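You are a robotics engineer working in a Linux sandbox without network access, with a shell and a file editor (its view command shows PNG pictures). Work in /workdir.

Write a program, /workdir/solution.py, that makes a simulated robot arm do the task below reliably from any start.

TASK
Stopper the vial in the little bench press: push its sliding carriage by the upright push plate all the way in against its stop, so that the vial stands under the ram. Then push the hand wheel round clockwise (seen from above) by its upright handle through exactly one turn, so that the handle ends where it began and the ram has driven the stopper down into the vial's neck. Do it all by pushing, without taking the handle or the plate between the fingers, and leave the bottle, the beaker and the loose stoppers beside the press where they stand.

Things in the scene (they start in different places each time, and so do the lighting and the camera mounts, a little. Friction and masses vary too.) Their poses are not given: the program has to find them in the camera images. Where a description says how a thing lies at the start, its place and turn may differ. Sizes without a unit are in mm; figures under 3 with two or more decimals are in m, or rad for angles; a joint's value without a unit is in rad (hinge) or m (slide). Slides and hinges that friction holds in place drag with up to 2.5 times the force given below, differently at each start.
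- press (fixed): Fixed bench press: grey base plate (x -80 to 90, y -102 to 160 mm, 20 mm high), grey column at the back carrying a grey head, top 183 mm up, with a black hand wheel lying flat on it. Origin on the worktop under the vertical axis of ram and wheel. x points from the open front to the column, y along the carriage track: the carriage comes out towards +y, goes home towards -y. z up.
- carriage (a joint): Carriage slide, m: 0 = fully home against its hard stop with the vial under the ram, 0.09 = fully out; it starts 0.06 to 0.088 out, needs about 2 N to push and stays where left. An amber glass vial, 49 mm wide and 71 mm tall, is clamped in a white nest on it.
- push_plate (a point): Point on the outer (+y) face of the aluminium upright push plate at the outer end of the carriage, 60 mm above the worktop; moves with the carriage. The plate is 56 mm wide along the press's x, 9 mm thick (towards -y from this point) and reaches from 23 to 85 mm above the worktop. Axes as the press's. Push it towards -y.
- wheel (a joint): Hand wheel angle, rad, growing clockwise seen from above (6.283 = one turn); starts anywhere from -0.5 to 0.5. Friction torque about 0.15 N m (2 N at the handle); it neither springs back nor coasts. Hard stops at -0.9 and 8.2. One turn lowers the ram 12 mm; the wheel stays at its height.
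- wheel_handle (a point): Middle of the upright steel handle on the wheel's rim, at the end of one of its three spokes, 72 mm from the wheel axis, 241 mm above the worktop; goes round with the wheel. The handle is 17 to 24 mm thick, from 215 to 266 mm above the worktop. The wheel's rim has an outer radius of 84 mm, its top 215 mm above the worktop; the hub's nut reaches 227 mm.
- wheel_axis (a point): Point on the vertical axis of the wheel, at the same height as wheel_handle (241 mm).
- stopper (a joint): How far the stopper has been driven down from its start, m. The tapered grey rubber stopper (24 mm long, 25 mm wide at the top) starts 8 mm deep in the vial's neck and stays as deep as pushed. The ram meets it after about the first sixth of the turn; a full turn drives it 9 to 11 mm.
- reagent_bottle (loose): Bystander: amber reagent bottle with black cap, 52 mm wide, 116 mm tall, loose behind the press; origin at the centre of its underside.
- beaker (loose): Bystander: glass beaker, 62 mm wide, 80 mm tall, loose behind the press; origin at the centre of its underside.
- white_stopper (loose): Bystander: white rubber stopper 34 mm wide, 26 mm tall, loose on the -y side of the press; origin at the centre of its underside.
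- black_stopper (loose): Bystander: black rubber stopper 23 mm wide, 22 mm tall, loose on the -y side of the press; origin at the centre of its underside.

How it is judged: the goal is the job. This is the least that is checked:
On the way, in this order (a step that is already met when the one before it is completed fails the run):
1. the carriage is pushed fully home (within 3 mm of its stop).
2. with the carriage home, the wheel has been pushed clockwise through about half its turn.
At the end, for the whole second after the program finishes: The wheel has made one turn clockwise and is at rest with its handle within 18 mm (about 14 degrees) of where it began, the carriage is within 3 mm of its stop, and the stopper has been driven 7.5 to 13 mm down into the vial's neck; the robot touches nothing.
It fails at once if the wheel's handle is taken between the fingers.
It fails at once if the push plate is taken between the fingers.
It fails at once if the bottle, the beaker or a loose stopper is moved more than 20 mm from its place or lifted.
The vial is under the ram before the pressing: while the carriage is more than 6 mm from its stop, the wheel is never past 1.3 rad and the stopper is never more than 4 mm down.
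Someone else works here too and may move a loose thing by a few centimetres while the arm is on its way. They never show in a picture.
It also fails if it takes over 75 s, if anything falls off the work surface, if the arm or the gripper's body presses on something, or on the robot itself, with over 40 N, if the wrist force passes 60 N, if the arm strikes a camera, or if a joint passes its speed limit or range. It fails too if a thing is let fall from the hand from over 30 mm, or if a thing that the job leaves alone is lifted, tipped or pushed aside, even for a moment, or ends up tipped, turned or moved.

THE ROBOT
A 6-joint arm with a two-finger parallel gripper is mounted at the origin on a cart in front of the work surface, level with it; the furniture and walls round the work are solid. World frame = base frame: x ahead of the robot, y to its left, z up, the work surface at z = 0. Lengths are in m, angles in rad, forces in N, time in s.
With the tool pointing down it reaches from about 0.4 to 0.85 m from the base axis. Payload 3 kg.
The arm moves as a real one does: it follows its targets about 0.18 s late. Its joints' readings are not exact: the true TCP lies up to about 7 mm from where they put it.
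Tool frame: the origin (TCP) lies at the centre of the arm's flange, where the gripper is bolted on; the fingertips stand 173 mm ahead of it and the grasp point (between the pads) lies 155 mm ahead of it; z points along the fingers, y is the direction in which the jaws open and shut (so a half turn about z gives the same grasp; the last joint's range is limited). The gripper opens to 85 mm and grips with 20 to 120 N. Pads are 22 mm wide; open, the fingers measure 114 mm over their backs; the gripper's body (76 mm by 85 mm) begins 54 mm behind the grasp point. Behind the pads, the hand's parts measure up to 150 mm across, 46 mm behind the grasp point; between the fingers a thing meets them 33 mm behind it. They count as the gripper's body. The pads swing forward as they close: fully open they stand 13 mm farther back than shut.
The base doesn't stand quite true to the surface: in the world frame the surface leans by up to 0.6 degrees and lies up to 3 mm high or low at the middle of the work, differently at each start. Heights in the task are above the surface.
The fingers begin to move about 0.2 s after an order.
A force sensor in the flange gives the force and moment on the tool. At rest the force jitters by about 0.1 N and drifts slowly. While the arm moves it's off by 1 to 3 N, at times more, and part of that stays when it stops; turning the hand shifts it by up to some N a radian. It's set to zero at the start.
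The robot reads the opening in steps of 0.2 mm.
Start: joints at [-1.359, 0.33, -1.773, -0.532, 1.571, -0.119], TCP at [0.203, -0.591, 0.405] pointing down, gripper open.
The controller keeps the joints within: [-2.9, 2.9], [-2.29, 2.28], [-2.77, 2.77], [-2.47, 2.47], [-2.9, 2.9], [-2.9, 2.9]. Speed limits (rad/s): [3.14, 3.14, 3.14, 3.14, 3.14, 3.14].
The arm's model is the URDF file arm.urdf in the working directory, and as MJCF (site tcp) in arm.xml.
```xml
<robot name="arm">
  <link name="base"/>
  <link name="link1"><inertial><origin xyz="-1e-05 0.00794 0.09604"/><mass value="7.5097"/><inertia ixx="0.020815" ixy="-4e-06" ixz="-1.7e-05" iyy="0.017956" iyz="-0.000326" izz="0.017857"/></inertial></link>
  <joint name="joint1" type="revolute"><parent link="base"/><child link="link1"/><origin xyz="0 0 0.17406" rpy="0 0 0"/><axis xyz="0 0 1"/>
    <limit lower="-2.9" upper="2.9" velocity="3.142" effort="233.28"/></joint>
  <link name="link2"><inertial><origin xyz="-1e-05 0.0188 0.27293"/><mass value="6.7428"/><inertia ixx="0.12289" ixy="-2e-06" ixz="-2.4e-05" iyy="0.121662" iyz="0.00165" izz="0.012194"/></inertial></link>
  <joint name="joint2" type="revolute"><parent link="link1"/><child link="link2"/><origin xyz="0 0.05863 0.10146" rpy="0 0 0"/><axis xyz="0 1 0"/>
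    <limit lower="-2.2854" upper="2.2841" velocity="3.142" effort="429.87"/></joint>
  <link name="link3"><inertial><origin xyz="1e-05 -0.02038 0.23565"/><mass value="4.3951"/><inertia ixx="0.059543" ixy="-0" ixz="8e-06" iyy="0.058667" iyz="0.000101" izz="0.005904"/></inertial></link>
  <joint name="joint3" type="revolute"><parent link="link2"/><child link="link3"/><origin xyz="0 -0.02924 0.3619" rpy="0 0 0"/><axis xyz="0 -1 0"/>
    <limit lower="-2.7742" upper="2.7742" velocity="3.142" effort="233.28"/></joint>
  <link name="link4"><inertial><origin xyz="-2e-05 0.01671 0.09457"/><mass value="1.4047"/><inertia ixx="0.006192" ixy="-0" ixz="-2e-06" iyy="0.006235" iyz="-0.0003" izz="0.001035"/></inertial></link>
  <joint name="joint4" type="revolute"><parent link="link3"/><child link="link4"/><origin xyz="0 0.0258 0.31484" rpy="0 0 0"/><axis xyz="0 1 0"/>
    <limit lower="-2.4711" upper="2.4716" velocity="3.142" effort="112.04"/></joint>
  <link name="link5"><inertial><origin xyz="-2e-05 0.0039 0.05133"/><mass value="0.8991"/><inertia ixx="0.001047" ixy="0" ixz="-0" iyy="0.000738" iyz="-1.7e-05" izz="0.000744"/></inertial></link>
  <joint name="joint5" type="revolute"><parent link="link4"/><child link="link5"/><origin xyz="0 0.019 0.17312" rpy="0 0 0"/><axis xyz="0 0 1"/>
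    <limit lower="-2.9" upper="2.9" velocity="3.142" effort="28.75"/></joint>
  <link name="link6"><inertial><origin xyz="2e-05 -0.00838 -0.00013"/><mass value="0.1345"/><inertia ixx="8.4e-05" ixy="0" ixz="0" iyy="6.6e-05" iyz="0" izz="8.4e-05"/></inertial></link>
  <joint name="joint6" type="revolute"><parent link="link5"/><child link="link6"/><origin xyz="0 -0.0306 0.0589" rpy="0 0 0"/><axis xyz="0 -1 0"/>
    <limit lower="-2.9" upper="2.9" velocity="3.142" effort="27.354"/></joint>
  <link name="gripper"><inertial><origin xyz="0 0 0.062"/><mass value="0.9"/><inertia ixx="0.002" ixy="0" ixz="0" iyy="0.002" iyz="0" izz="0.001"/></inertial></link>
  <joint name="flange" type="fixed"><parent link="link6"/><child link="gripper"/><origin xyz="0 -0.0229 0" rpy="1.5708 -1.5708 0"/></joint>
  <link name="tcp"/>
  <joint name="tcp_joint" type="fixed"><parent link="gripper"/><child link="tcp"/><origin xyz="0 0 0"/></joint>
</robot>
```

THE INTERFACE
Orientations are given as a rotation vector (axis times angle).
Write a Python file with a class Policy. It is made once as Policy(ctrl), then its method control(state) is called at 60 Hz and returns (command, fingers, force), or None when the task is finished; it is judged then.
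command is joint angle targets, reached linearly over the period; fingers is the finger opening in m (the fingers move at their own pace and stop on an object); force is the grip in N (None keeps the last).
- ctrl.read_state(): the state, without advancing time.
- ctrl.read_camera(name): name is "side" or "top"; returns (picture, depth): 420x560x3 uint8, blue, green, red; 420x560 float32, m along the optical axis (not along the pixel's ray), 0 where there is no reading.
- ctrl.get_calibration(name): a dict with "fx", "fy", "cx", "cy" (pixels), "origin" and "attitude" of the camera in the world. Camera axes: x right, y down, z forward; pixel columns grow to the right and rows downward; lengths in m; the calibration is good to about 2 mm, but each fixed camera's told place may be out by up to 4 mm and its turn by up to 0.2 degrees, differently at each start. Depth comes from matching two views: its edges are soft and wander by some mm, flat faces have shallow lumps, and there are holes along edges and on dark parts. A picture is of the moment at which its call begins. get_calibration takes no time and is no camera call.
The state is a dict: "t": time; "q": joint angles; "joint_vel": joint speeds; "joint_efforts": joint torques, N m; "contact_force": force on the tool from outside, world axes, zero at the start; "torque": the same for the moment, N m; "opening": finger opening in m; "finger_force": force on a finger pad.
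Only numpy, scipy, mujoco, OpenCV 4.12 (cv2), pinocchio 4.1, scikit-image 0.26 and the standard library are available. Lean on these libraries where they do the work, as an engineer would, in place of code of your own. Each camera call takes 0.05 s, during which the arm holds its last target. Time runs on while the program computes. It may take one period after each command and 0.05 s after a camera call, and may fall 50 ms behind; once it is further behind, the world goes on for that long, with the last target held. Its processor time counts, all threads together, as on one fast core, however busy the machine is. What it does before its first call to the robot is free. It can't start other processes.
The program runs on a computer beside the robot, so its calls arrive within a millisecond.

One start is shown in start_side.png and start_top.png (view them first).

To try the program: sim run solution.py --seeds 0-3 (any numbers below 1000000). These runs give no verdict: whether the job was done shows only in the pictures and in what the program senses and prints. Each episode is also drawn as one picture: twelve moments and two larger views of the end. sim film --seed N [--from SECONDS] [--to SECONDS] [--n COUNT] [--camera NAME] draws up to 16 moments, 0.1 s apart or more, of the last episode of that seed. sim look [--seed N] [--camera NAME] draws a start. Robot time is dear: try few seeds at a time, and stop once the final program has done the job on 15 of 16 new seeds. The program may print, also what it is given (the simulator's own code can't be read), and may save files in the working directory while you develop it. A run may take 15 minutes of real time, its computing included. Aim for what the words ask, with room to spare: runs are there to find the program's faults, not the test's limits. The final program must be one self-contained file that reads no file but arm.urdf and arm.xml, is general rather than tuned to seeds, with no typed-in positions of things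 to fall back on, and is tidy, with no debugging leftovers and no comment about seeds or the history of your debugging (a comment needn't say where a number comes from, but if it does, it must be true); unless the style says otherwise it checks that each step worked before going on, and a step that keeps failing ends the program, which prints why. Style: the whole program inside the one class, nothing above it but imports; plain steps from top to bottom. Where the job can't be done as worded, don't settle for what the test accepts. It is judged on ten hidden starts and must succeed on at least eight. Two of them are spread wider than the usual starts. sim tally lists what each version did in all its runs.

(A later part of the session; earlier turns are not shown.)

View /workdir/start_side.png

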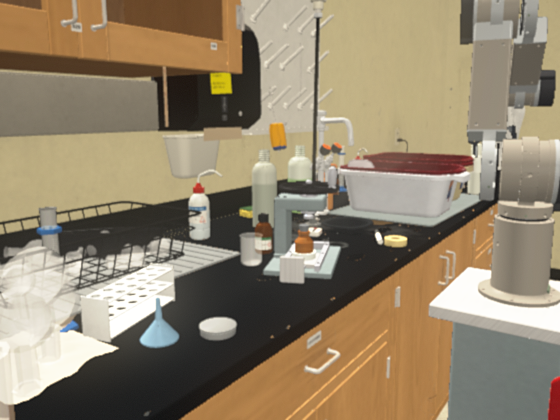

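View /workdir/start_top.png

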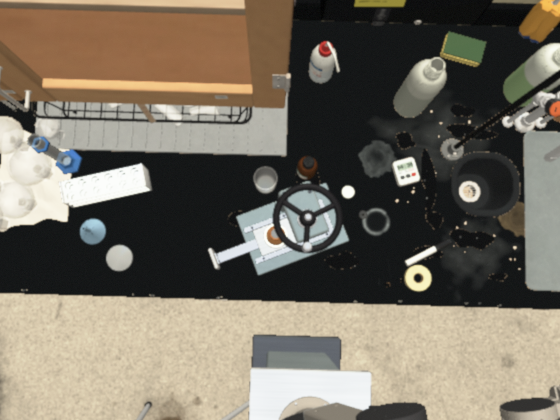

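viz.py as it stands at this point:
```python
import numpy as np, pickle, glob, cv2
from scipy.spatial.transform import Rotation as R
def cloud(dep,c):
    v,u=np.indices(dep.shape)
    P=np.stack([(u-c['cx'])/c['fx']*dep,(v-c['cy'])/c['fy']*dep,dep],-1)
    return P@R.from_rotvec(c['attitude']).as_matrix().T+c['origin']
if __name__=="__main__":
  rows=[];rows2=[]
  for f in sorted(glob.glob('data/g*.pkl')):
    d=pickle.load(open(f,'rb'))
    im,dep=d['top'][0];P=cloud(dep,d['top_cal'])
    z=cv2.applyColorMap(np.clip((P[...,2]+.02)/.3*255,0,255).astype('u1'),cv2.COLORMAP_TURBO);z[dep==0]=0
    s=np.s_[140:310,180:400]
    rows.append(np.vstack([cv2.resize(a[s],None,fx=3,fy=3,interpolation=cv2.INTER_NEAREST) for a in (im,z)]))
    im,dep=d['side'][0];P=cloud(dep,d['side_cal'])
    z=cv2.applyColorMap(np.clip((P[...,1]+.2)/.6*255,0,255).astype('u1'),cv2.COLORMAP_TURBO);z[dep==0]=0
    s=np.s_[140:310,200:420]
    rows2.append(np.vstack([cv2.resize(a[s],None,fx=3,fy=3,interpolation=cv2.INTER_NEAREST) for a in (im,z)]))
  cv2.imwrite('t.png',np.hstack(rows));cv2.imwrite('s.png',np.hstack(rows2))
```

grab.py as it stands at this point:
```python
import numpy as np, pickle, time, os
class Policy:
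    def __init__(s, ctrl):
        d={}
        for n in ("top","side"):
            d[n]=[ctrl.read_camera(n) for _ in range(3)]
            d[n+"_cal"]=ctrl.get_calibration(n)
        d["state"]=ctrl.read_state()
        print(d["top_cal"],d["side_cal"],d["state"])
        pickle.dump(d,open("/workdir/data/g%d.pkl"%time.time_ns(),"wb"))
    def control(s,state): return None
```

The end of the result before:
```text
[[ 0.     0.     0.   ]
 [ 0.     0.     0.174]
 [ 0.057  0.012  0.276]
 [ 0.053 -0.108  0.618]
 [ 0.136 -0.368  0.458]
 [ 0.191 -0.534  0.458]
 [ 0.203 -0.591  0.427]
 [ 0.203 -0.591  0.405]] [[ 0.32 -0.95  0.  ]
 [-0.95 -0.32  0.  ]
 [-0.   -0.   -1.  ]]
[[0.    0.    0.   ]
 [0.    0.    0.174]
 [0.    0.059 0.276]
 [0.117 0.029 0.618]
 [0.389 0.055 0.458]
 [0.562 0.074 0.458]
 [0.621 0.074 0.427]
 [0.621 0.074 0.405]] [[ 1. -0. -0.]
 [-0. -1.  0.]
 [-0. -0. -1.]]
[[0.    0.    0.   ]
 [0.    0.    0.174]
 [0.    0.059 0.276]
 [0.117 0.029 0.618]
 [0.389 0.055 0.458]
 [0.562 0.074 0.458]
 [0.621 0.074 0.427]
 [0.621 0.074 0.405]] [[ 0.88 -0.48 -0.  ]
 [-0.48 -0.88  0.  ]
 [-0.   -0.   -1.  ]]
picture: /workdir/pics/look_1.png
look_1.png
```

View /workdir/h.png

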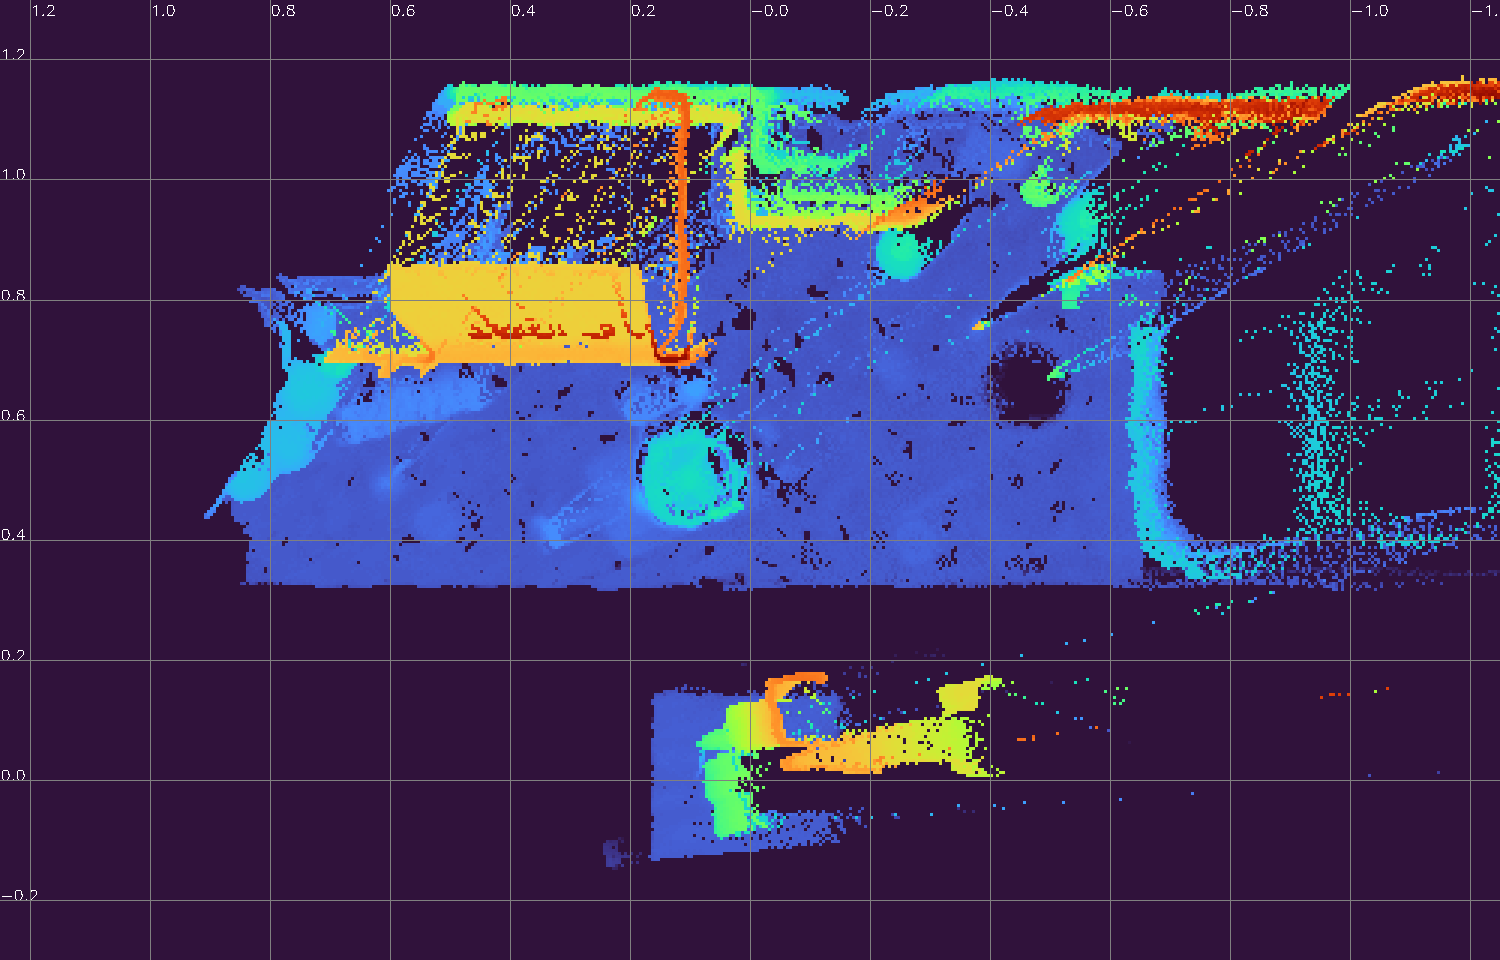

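```bash
cd /workdir; cat > viz3.py <<'E'
from viz import *
fs=sorted(glob.glob('data/g*.pkl'))
out=[]
for lo,hi in((-.3,0.05),(0.05,.5)):
  I=np.zeros((700,800,3),'u1')
  for f in fs:
    d=pickle.load(open(f,'rb'))
    for n in('top','side'):
      im,dep=d[n][0];P=cloud(dep,d[n+'_cal'])
      k=(dep>0)&(P[...,1]>lo)&(P[...,1]<hi);p=P[k]
      j=((p[:,0]-.3)*800).astype(int);i=((.85-p[:,2])*800).astype(int);ok=(i>=0)&(i<700)&(j>=0)&(j<800)
      I[i[ok],j[ok]]=(0,255,0) if n=='top' else (255,255,255)
  for z in np.arange(0,.85,.1): cv2.line(I,(0,int((.85-z)*800)),(800,int((.85-z)*800)),(0,0,160));cv2.putText(I,'%.1f'%z,(0,int((.85-z)*800)),0,.5,(0,255,255))
  for x in np.arange(.4,1.3,.1): cv2.line(I,(int((x-.3)*800),0),(int((x-.3)*800),700),(0,0,160));cv2.putText(I,'%.1f'%x,(int((x-.3)*800),15),0,.5,(0,255,255))
  out.append(I)
cv2.imwrite('h.png',np.hstack(out))
def rect(im,c,xy,z):
    P=np.concatenate([xy,np.full(xy.shape[:-1]+(1,),z)],-1)
    p=(P-c['origin'])@R.from_rotvec(c['attitude']).as_matrix()
    return cv2.remap(im,(p[...,0]/p[...,2]*c['fx']+c['cx']).astype('f4'),(p[...,1]/p[...,2]*c['fy']+c['cy']).astype('f4'),cv2.INTER_CUBIC)
d=pickle.load(open(fs[1],'rb'))
x,y=np.meshgrid(np.arange(.7,.35,-.0005),np.arange(.35,-.15,-.0005),indexing='ij')
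cv2.imwrite('r.png',np.hstack([rect(d['top'][0][0],d['top_cal'],np.stack([x,y],-1),z) for z in(.02,.215)]))
print([np.abs(d['top'][0][i].astype(float)-d['top'][1][i]).mean() for i in (0,1)])
E
python3 viz3.py
```

View /workdir/h.png

View /workdir/r.png

View /workdir/pics/look_1.png

```text
[np.float64(0.860843253968254), np.float64(0.20567905963658273)]
```

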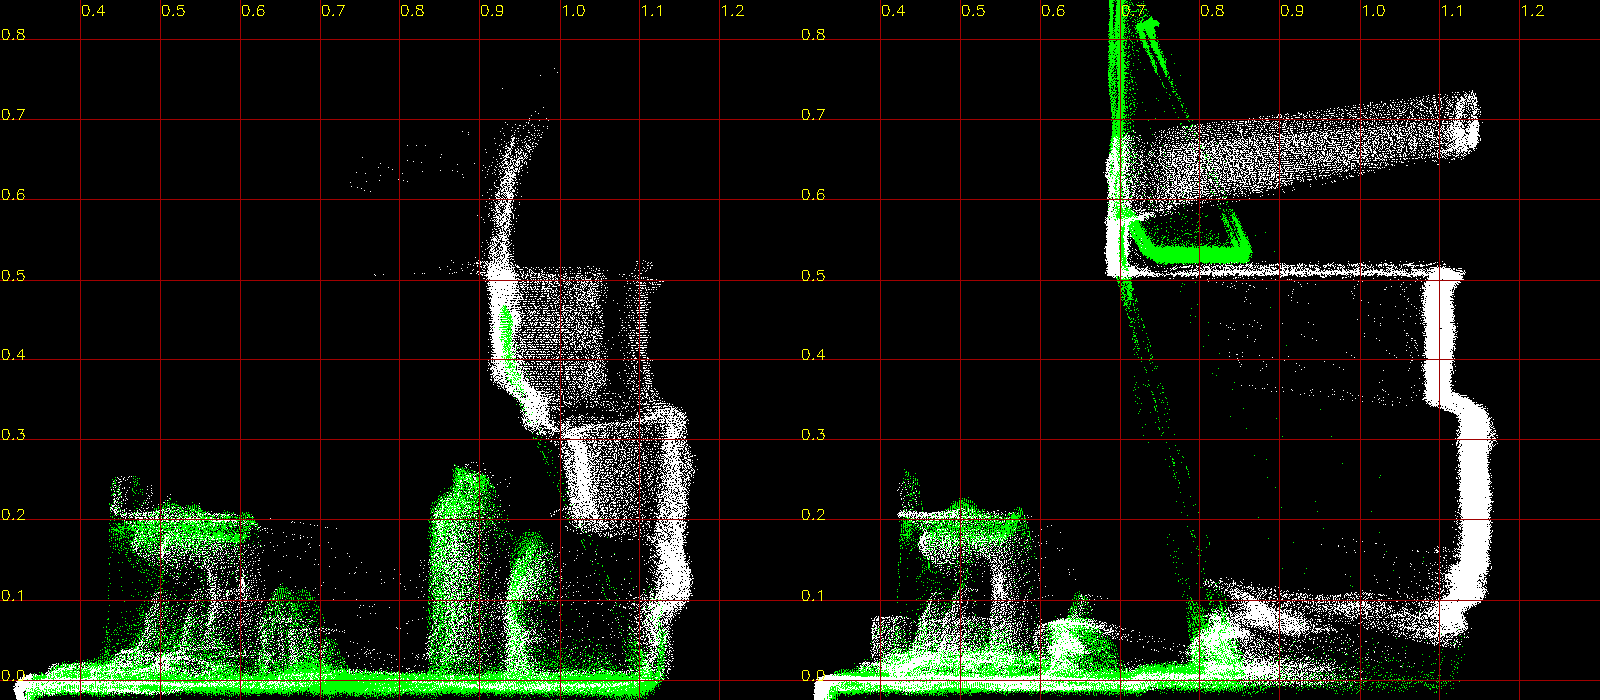

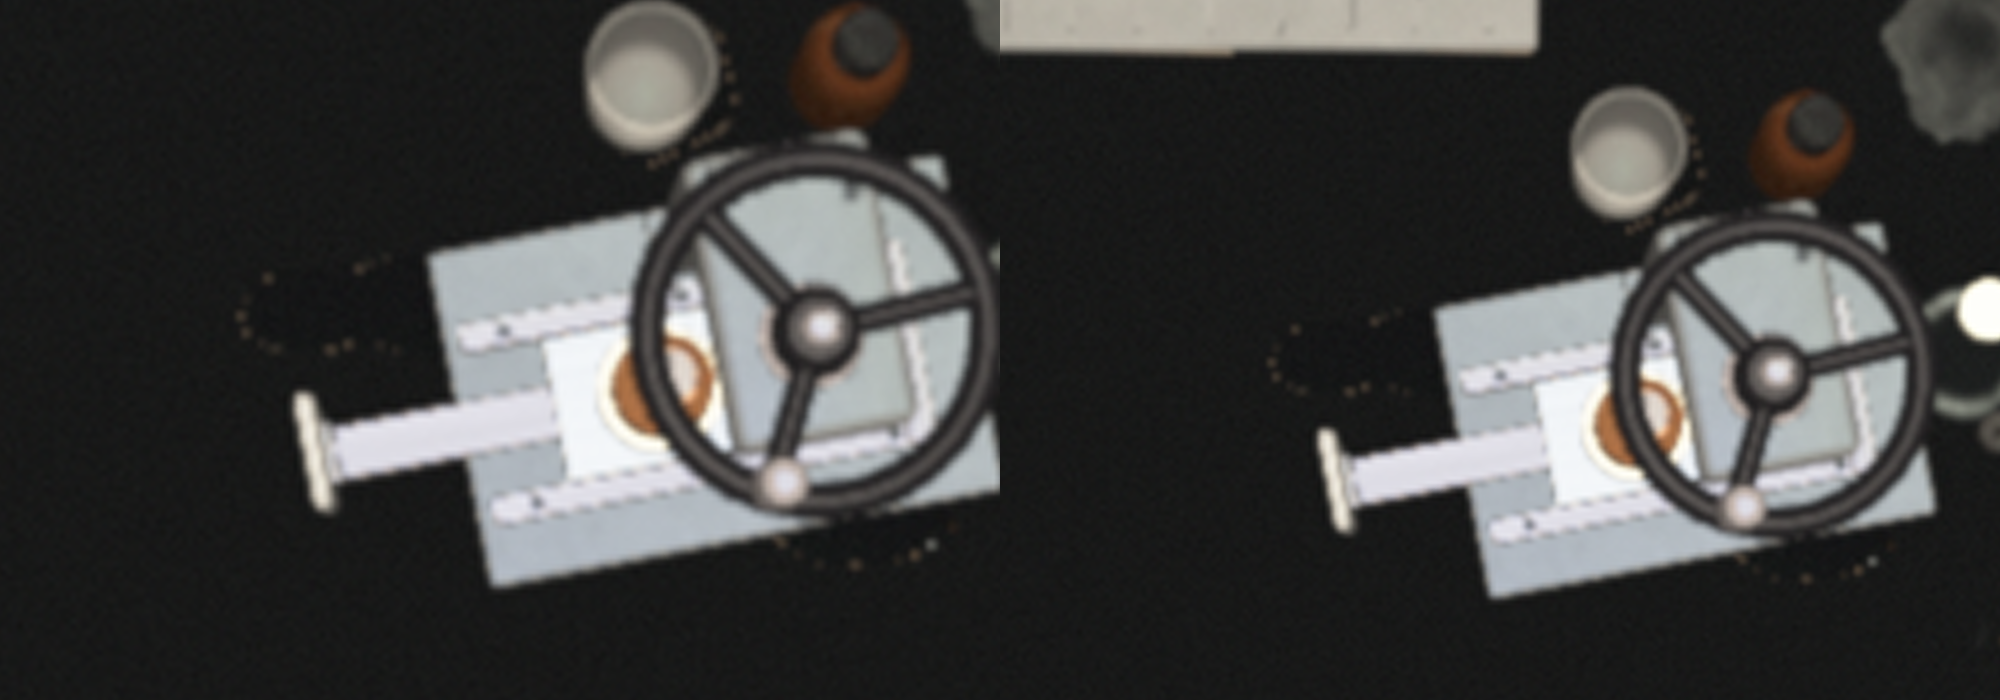

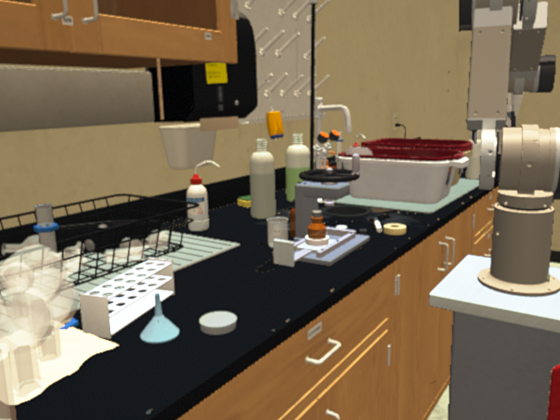

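```bash
cd /workdir; cat > solution.py <<'E'
import cv2
import mujoco
import numpy as np
from scipy.ndimage import gaussian_filter1d, map_coordinates
from scipy.spatial.transform import Rotation


class Policy:
    """Pushes the press's carriage home, then pushes its hand wheel through one turn.

    The hand points down, stays shut and pushes with the back of one finger.
    A pose is (x, y, z, yaw) of the fingertips; the finger backs face yaw +- 90 degrees.
    Angles are counter-clockwise seen from above, so the handle's angle falls as it is pushed.
    """

    PERIOD = 1 / 60
    TIME_LIMIT = 73.0

    # The robot
    TIP_LENGTH = 0.173
    FINGER_BACK = 0.0145        # from the middle of the shut fingers to the back of one
    GRIP = 40.0
    KNOCK_FORCE = 25.0          # no move goes on against more than this
    STOP_FORCE = 13.0           # well above the carriage's drag: it stands against its stop

    # The press
    BASE_TOP = 0.020
    PLATE_TOP = 0.085
    PLATE_HOME = 0.172          # from the wheel's axis to the plate's outer face, carriage home
    RIM_HEIGHT = 0.210
    RIM_RADIUS = 0.084
    HANDLE_TOP = 0.262
    HANDLE_ORBIT = 0.072
    HANDLE_RADIUS = 0.012

    # Fingertip heights, and the gap kept when coming down beside a thing
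    PLATE_PUSH_HEIGHT = 0.052
    HANDLE_PUSH_HEIGHT = 0.232
    TRAVEL_HEIGHT = 0.295
    GAP = 0.022
    TRAVEL_RADIUS = 0.47        # from the robot's base: short of the wall cupboard

    ANGLE_TOLERANCE = np.radians(4)

    class Failure(Exception):
        """A step could not be done."""

    def __init__(self, ctrl):
        self.model = mujoco.MjModel.from_xml_path("arm.xml")
        self.data = mujoco.MjData(self.model)
        self.ctrl = ctrl
        self.camera = ctrl.get_calibration("top")
        self.camera_axes = Rotation.from_rotvec(self.camera["attitude"]).as_matrix()
        self.state = ctrl.read_state()
        self.joints = np.array(self.state["q"])
        self.pose = self.pose_of(self.joints)
        self.steps = self.job()

    def control(self, state):
        self.state = state
        try:
            if state["t"] > self.TIME_LIMIT:
                raise self.Failure("out of time")
            next(self.steps)
        except StopIteration:
            return None
        except self.Failure as failure:
            print(f"Stopped at {state['t']:.1f} s: {failure}")
            return None
        return self.joints.copy(), 0.0, self.GRIP

    # ------------------------------------------------------------------ the job

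    def job(self):
        # 1. Find the press, its push plate and the wheel's handle.
        self.axis = yield from self.look(self.find_axis, "the hand wheel")
        self.press_yaw = yield from self.look(self.find_press_yaw, "the press's base plate")
        plate = yield from self.look(self.find_plate, "the push plate")
        start = yield from self.look(self.find_handle, "the wheel's handle")
        self.bearing = np.arctan2(self.axis[1], self.axis[0])

        # 2. Shut the fingers on the way to the press.
        yield from self.stand_aside()
        if self.state["opening"] > 0.003:
            raise self.Failure("the fingers did not shut")

        # 3. Push the carriage home: the stop must be felt and the plate seen there.
        for _ in range(2):
            felt_stop = yield from self.push_plate(plate)
            yield from self.stand_aside()
            plate = yield from self.look(self.find_plate, "the push plate")
            if felt_stop and plate < self.PLATE_HOME + 0.005:
                break
        else:
            raise self.Failure("the carriage does not go home")
        print(f"Carriage home, plate seen {1000 * (plate - self.PLATE_HOME):+.1f} mm from its place")

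        # 4. Push the wheel round. The wrist cannot follow a whole turn, so this takes three
        #    strokes, with the breaks at the wheel's left and front right, away from the cupboard.
        angle = start = self.nearest(start, self.bearing + np.pi, 2 * np.pi)
        goal = start - 2 * np.pi
        breaks = [self.bearing + np.pi / 2, max(self.bearing - 2.3, goal + 0.4)]
        shortfall = 0.0
        for _ in range(6):
            target = next((stop for stop in breaks if stop < angle - 0.3), goal)
            aim = target - shortfall
            yield from self.push_handle(angle, aim, np.sign(target - angle))
            yield from self.stand_aside()
            seen = yield from self.look(self.find_handle, "the wheel's handle")
            # The handle lies somewhere on the stroke, which settles the whole turns.
            angle = self.nearest(seen, (angle + aim) / 2, 2 * np.pi)
            # A small miss is the offset between camera and arm: allow for it in the next stroke.
            if abs(angle - aim) < 0.25:
                shortfall = angle - aim
            print(f"Wheel turned {np.degrees(start - angle):.1f} degrees")
            if abs(angle - goal) < self.ANGLE_TOLERANCE:
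                break
        else:
            raise self.Failure("the handle does not come round to where it began")

        # 5. See that the carriage has stayed home.
        plate = yield from self.look(self.find_plate, "the push plate")
        if plate > self.PLATE_HOME + 0.005:
            raise self.Failure("the carriage has come out again")
        print(f"Done at {self.state['t']:.1f} s")

    def push_plate(self, plate):
        """Push the plate in from `plate` along the track; return whether the stop was felt."""
        yaw = self.nearest(self.press_yaw, self.bearing, np.pi)

        def behind(face, height=self.PLATE_PUSH_HEIGHT):
            return np.r_[self.place(0.0, face + self.FINGER_BACK, self.press_yaw), height, yaw]

        outside = plate + self.GAP
        above = behind(outside, self.PLATE_TOP + 0.03)
        high = behind(outside, self.TRAVEL_HEIGHT)
        high[:2] *= min(1.0, (self.TRAVEL_RADIUS + 0.06) / np.linalg.norm(high[:2]))

        yield from self.move(high)
        yield from self.move(above)
        felt_stop = False
        if (yield from self.feel(behind(outside), 0.06, self.STOP_FORCE)) is False:
            yield from self.wait(0.3)
            unloaded = self.force()
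            near_stop = behind(self.PLATE_HOME + 0.014)
            past_stop = behind(self.PLATE_HOME - 0.018)
            felt_stop = ((yield from self.feel(near_stop, 0.035, self.STOP_FORCE, unloaded))
                         or (yield from self.feel(past_stop, 0.007, self.STOP_FORCE, unloaded)))
        yield from self.move(behind(outside, self.pose[2] + 0.01), speed=0.12)
        yield from self.move(high)
        return felt_stop

    def push_handle(self, begin, end, sense):
        """Push the handle from angle `begin` to `end`; `sense` is -1 for clockwise."""
        middle = (begin + end) / 2
        half_turns = self.nearest(middle, self.bearing, np.pi) - middle
        standoff = -sense * (self.FINGER_BACK + self.HANDLE_RADIUS)

        def behind(angle, height=self.HANDLE_PUSH_HEIGHT):
            return np.r_[self.place(self.HANDLE_ORBIT, standoff, angle), height, angle + half_turns]

        first = begin - sense * self.GAP / self.HANDLE_ORBIT
        yield from self.move(behind(first, self.TRAVEL_HEIGHT))
        if (yield from self.feel(behind(first), 0.06, self.STOP_FORCE)) is False:
            yield from self.follow(lambda s: behind(first + s * (end - first)),
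                                   abs(end - first) / 0.65, self.KNOCK_FORCE)
            yield from self.wait(0.35)
            reached = self.pose[3] - half_turns
            yield from self.move(behind(reached - sense * 0.16), speed=0.05)
        yield from self.move(np.r_[self.pose[:2], self.TRAVEL_HEIGHT, self.pose[3]])

    def stand_aside(self):
        """Go to the right of the press, out of the top camera's view of it."""
        side = self.bearing - 0.55
        spot = self.TRAVEL_RADIUS * np.array([np.cos(side), np.sin(side)])
        if self.pose[2] < self.TRAVEL_HEIGHT - 0.01:
            yield from self.move(np.r_[self.pose[:2], self.TRAVEL_HEIGHT, self.pose[3]])
        yield from self.move(np.r_[spot, self.TRAVEL_HEIGHT, side])
        yield from self.wait(0.2)

    # ------------------------------------------------------------------ moving

    def move(self, goal, speed=0.3):
        """Go straight to a pose through free space."""
        if (yield from self.feel(goal, speed, self.KNOCK_FORCE)):
            raise self.Failure("the hand ran into something")

    def feel(self, goal, speed, limit, unloaded=None):
        """Go straight towards a pose; return whether a force over `limit` ended the move."""
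        begin, step = self.pose, goal - self.pose
        duration = max(np.linalg.norm(step[:3]) / speed, abs(step[3]) / 1.8)
        return (yield from self.follow(lambda s: begin + s * step, duration, limit, unloaded))

    def follow(self, path, duration, limit, unloaded=None):
        """Run path(0..1) with soft ends; return whether a force over `limit` ended it early."""
        unloaded = self.force() if unloaded is None else unloaded
        speeds = np.convolve(np.ones(int(duration / self.PERIOD) + 1), np.hanning(28)[1:-1])
        passed = [self.pose]
        for share in np.cumsum(speeds) / speeds.sum():
            if np.linalg.norm(self.force() - unloaded) > limit:
                # The arm lags behind its targets: step them back so that it presses no harder.
                for pose in passed[:-14:-2]:
                    yield self.command(pose)
                return True
            passed.append(path(share))
            yield self.command(passed[-1])
        return False

    def wait(self, seconds):
        for _ in range(round(seconds / self.PERIOD)):
            yield

    def force(self):
        return np.array(self.state["contact_force"])

    def command(self, pose):
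        """Set the joint targets for a pose, by Newton steps from the last ones."""
        wanted = Rotation.from_euler("xz", [np.pi, pose[3]])
        flange = pose[:3] + [0, 0, self.TIP_LENGTH]
        joints = self.joints.copy()
        jacobian = np.zeros((6, 6))
        for _ in range(3):
            position, axes = self.flange_of(joints)
            turn = (wanted * Rotation.from_matrix(axes.T)).as_rotvec()
            mujoco.mj_jacSite(self.model, self.data, jacobian[:3], jacobian[3:], 0)
            joints += np.linalg.solve(jacobian, np.r_[flange - position, turn])
        low, high = self.model.jnt_range.T
        if np.any((joints < low + 0.02) | (joints > high - 0.02)):
            raise self.Failure("the way leads out of the arm's reach")
        self.joints, self.pose = joints, pose

    def flange_of(self, joints):
        self.data.qpos[:] = joints
        mujoco.mj_kinematics(self.model, self.data)
        mujoco.mj_comPos(self.model, self.data)
        return self.data.site_xpos[0].copy(), self.data.site_xmat[0].reshape(3, 3).copy()

    def pose_of(self, joints):
        position, axes = self.flange_of(joints)
        return np.r_[position + self.TIP_LENGTH * axes[:, 2], np.arctan2(axes[1, 0], axes[0, 0])]

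    # ------------------------------------------------------------------ seeing

    def look(self, find, name):
        """Take top pictures until `find` makes out its thing."""
        for _ in range(4):
            picture, self.depth = self.ctrl.read_camera("top")
            self.grey = cv2.cvtColor(picture, cv2.COLOR_BGR2GRAY).astype(np.float32)
            found = find()
            yield
            if found is not None:
                return found
            yield from self.wait(0.2)
        raise self.Failure(f"cannot make out {name}")

    def find_axis(self):
        """World (x, y) of the wheel's axis."""
        # Roughly, by depth: a disc of the wheel's size and height with free space round it.
        cell = 0.004
        grid = np.stack(np.meshgrid(np.arange(0.2, 0.95, cell), np.arange(-0.55, 0.6, cell),
                                    indexing="ij"), -1)
        pixels, distance = self.project(grid, self.RIM_HEIGHT - 0.015)
        level = np.abs(map_coordinates(self.depth, pixels, order=0) - distance) < 0.035
        radius = cell * np.hypot(*np.mgrid[-30:31, -30:31])
        disc, surround = radius < self.RIM_RADIUS, (radius > 0.095) & (radius < 0.12)
        score = cv2.filter2D(level.astype(float), -1, disc / disc.sum() - surround / surround.sum())
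        if score.max() < 0.35:
            return None
        rough = grid[np.unravel_index(score.argmax(), score.shape)]

        # Finely, by shade: the black hub and rim over the light press.
        cell = 0.001
        grid = rough + cell * np.moveaxis(np.mgrid[-110:111, -110:111], 0, -1)
        shade = self.lightness(grid, self.RIM_HEIGHT).astype(np.float32)
        radius = cell * np.hypot(*np.mgrid[-84:85, -84:85])
        light = (radius < 0.008) | ((radius > 0.020) & (radius < 0.068))
        score = cv2.matchTemplate(shade, light.astype(np.float32), cv2.TM_CCOEFF_NORMED,
                                  mask=(radius < self.RIM_RADIUS).astype(np.float32))
        if score.max() < 0.35:
            return None
        return grid[84:, 84:][np.unravel_index(score.argmax(), score.shape)]

    def find_press_yaw(self):
        """Turn of the press, from the edges of its light base plate on the dark worktop."""
        def outline(margin):
            along, across = np.linspace(0, 1, 40), np.ones(40)
            x = np.r_[(-0.080 - margin) * across, -0.080 + 0.170 * along, (0.090 + margin) * across]
            y = np.r_[-0.102 + 0.262 * along, (0.160 + margin) * across, 0.080 + 0.080 * along]
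            return self.lightness(self.place(x, y, yaws[:, None]), self.BASE_TOP).mean(1)

        yaws = np.radians(np.arange(-180, 180, 0.25))
        score = np.mean([outline(-margin) - outline(margin) for margin in (0.002, 0.005, 0.008)], 0)
        return yaws[score.argmax()] if score.max() > 0.3 else None

    def find_plate(self):
        """Distance along the track from the wheel's axis to the push plate's outer face."""
        ys = np.arange(self.PLATE_HOME - 0.015, self.PLATE_HOME + 0.105, 0.0005)
        xs = np.linspace(-0.022, 0.022, 12)
        shade = self.lightness(self.place(xs, ys[:, None], self.press_yaw), self.PLATE_TOP).mean(1)
        fall = -gaussian_filter1d(shade, 4, order=1) / 0.0005
        return ys[fall.argmax()] if fall.max() > 60 else None

    def find_handle(self):
        """World angle of the handle: the bright spot on the rim at the end of a dark spoke."""
        angles = np.radians(np.arange(0, 360, 0.25))[:, None]
        x, y = np.mgrid[-0.008:0.0081:0.002, -0.008:0.0081:0.002].reshape(2, -1)
        x, y = (v[np.hypot(x, y) < 0.0085] for v in (x, y))
        knob = self.lightness(self.place(self.HANDLE_ORBIT + x, y, angles), self.HANDLE_TOP).mean(1)
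        x, y = np.mgrid[0.026:0.06:0.004, -0.005:0.0051:0.0025].reshape(2, -1)
        spoke = self.lightness(self.place(x, y, angles), self.RIM_HEIGHT).mean(1)
        spokes = np.tile(spoke.reshape(3, -1).mean(0), 3)
        score = knob - 2 * spokes
        best = score.argmax()
        return angles[best, 0] if knob[best] > 0.6 and spokes[best] < 0.4 else None

    def lightness(self, points, height):
        """How the picture looks at world points of one height: 0 for black, 1 for light."""
        grey = map_coordinates(self.grey, self.project(points, height)[0], order=1)
        return np.clip((grey - 50) / 100, 0, 1)

    def project(self, points, height):
        """Pixels (row, column) and depths of world (x, y) points of one height."""
        world = np.concatenate([points, np.full_like(points[..., :1], height)], -1)
        x, y, z = np.moveaxis((world - self.camera["origin"]) @ self.camera_axes, -1, 0)
        return np.array([self.camera["fy"] * y / z + self.camera["cy"],
                         self.camera["fx"] * x / z + self.camera["cx"]]), z

    # ------------------------------------------------------------------ geometry

    def place(self, x, y, angle):
        """World position of (x, y) in a frame on the wheel's axis, turned by `angle`."""
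        cos, sin = np.cos(angle), np.sin(angle)
        return self.axis + np.stack([x * cos - y * sin, x * sin + y * cos], -1)

    @staticmethod
    def nearest(angle, reference, period):
        """`angle` shifted by whole periods to lie nearest to `reference`."""
        return angle + period * np.round((reference - angle) / period)
E
sed -i 's/for _ in range(3)\]/for _ in range(1)]/; /print(/d' grab.py; sim run grab.py --seeds 4-15 | grep -c ran
cat > off.py <<'E'
import pickle,glob,time,cv2,numpy as np,sys
from solution import Policy
class C:
    def __init__(s,d): s.d=d
    def get_calibration(s,n): return s.d[n+'_cal']
    def read_state(s): return s.d['state']
tiles=[]
for f in sorted(glob.glob('data/g*.pkl')):
    d=pickle.load(open(f,'rb'));p=Policy(C(d));im,p.depth=d['top'][0]
    p.grey=cv2.cvtColor(im,cv2.COLOR_BGR2GRAY).astype('f4');t=time.time()
    p.axis=p.find_axis();p.press_yaw=p.find_press_yaw();pl=p.find_plate();h=p.find_handle()
    print(p.axis.round(3),round(p.press_yaw,3),round(pl,4),round(h-np.pi-p.press_yaw,3),round(time.time()-t,3),np.percentile(p.grey[190:260,270:340],[10,50,80]))
    S=4;I=cv2.resize(im,None,fx=S,fy=S,interpolation=cv2.INTER_CUBIC)
    def dr(xy,z,c):
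        px=p.project(np.atleast_2d(xy),z)[0]
        for r,cc in px.T: cv2.circle(I,(int((cc+.5)*S),int((r+.5)*S)),1,c,-1)
    a=np.linspace(0,6.28,60)
    dr(p.place(.084,0,a),.21,(0,255,0));dr(p.axis,.227,(0,0,255));dr(p.place(.072+.012*np.cos(a),.012*np.sin(a),h),.262,(0,0,255))
    dr(p.place(np.linspace(-.028,.028,12),pl,p.press_yaw),.085,(0,0,255))
    dr(p.place(np.array([-.08,-.08,.09,.09]),np.array([-.102,.16,.16,-.102]),p.press_yaw),.02,(0,0,255))
    r,c=(p.project(p.place(0,.08,p.press_yaw),.1)[0]*S).astype(int)
    tiles.append(I[r-220:r+220,c-320:c+320])
cv2.imwrite('t.png',np.vstack([np.hstack(tiles[i:i+4]) for i in range(0,len(tiles)//4*4,4)]))
E
python3 off.py
```

View /workdir/t.png

```text
12
[0.501 0.099] 0.384 0.259 0.209 0.505 [ 23.  48. 166.]
[ 0.513 -0.037] 0.175 0.2365 -0.454 0.495 [ 38.9 180.  200. ]
[ 0.543 -0.041] -0.061 0.2485 -0.004 0.469 [ 22. 162. 198.]
[0.503 0.096] -0.1 0.24 0.388 0.458 [ 23.  69. 196.]
[ 0.494 -0.032] 0.044 0.2535 0.223 0.466 [ 24. 153. 192.]
[0.543 0.015] -0.057 0.2575 -0.449 0.485 [ 45. 165. 181.]
[ 0.513 -0.004] 0.096 0.2565 0.371 0.491 [ 60. 162. 180.]
[0.469 0.154] 0.004 0.2455 0.353 0.461 [20. 22. 69.]
[ 0.541 -0.023] 0.301 0.264 0.345 0.466 [ 38. 151. 199.]
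[0.518 0.011] 0.297 0.246 -0.288 0.474 [ 45.  163.  191.2]
[ 0.513 -0.054] -0.087 0.2645 0.292 0.493 [ 22. 170. 209.]
[0.509 0.013] -0.017 0.2445 -0.358 0.46 [ 49. 135. 164.]
[0.481 0.009] -0.026 0.256 -0.436 0.464 [ 20. 134. 170.]
[0.549 0.061] 0.031 0.245 -0.275 0.485 [ 36.  83. 170.]
[ 0.493 -0.005] 0.332 0.2495 -0.388 0.461 [ 24. 140. 181.]
[0.471 0.126] -0.079 0.2485 -0.406 0.456 [ 32.  55. 154.]
```

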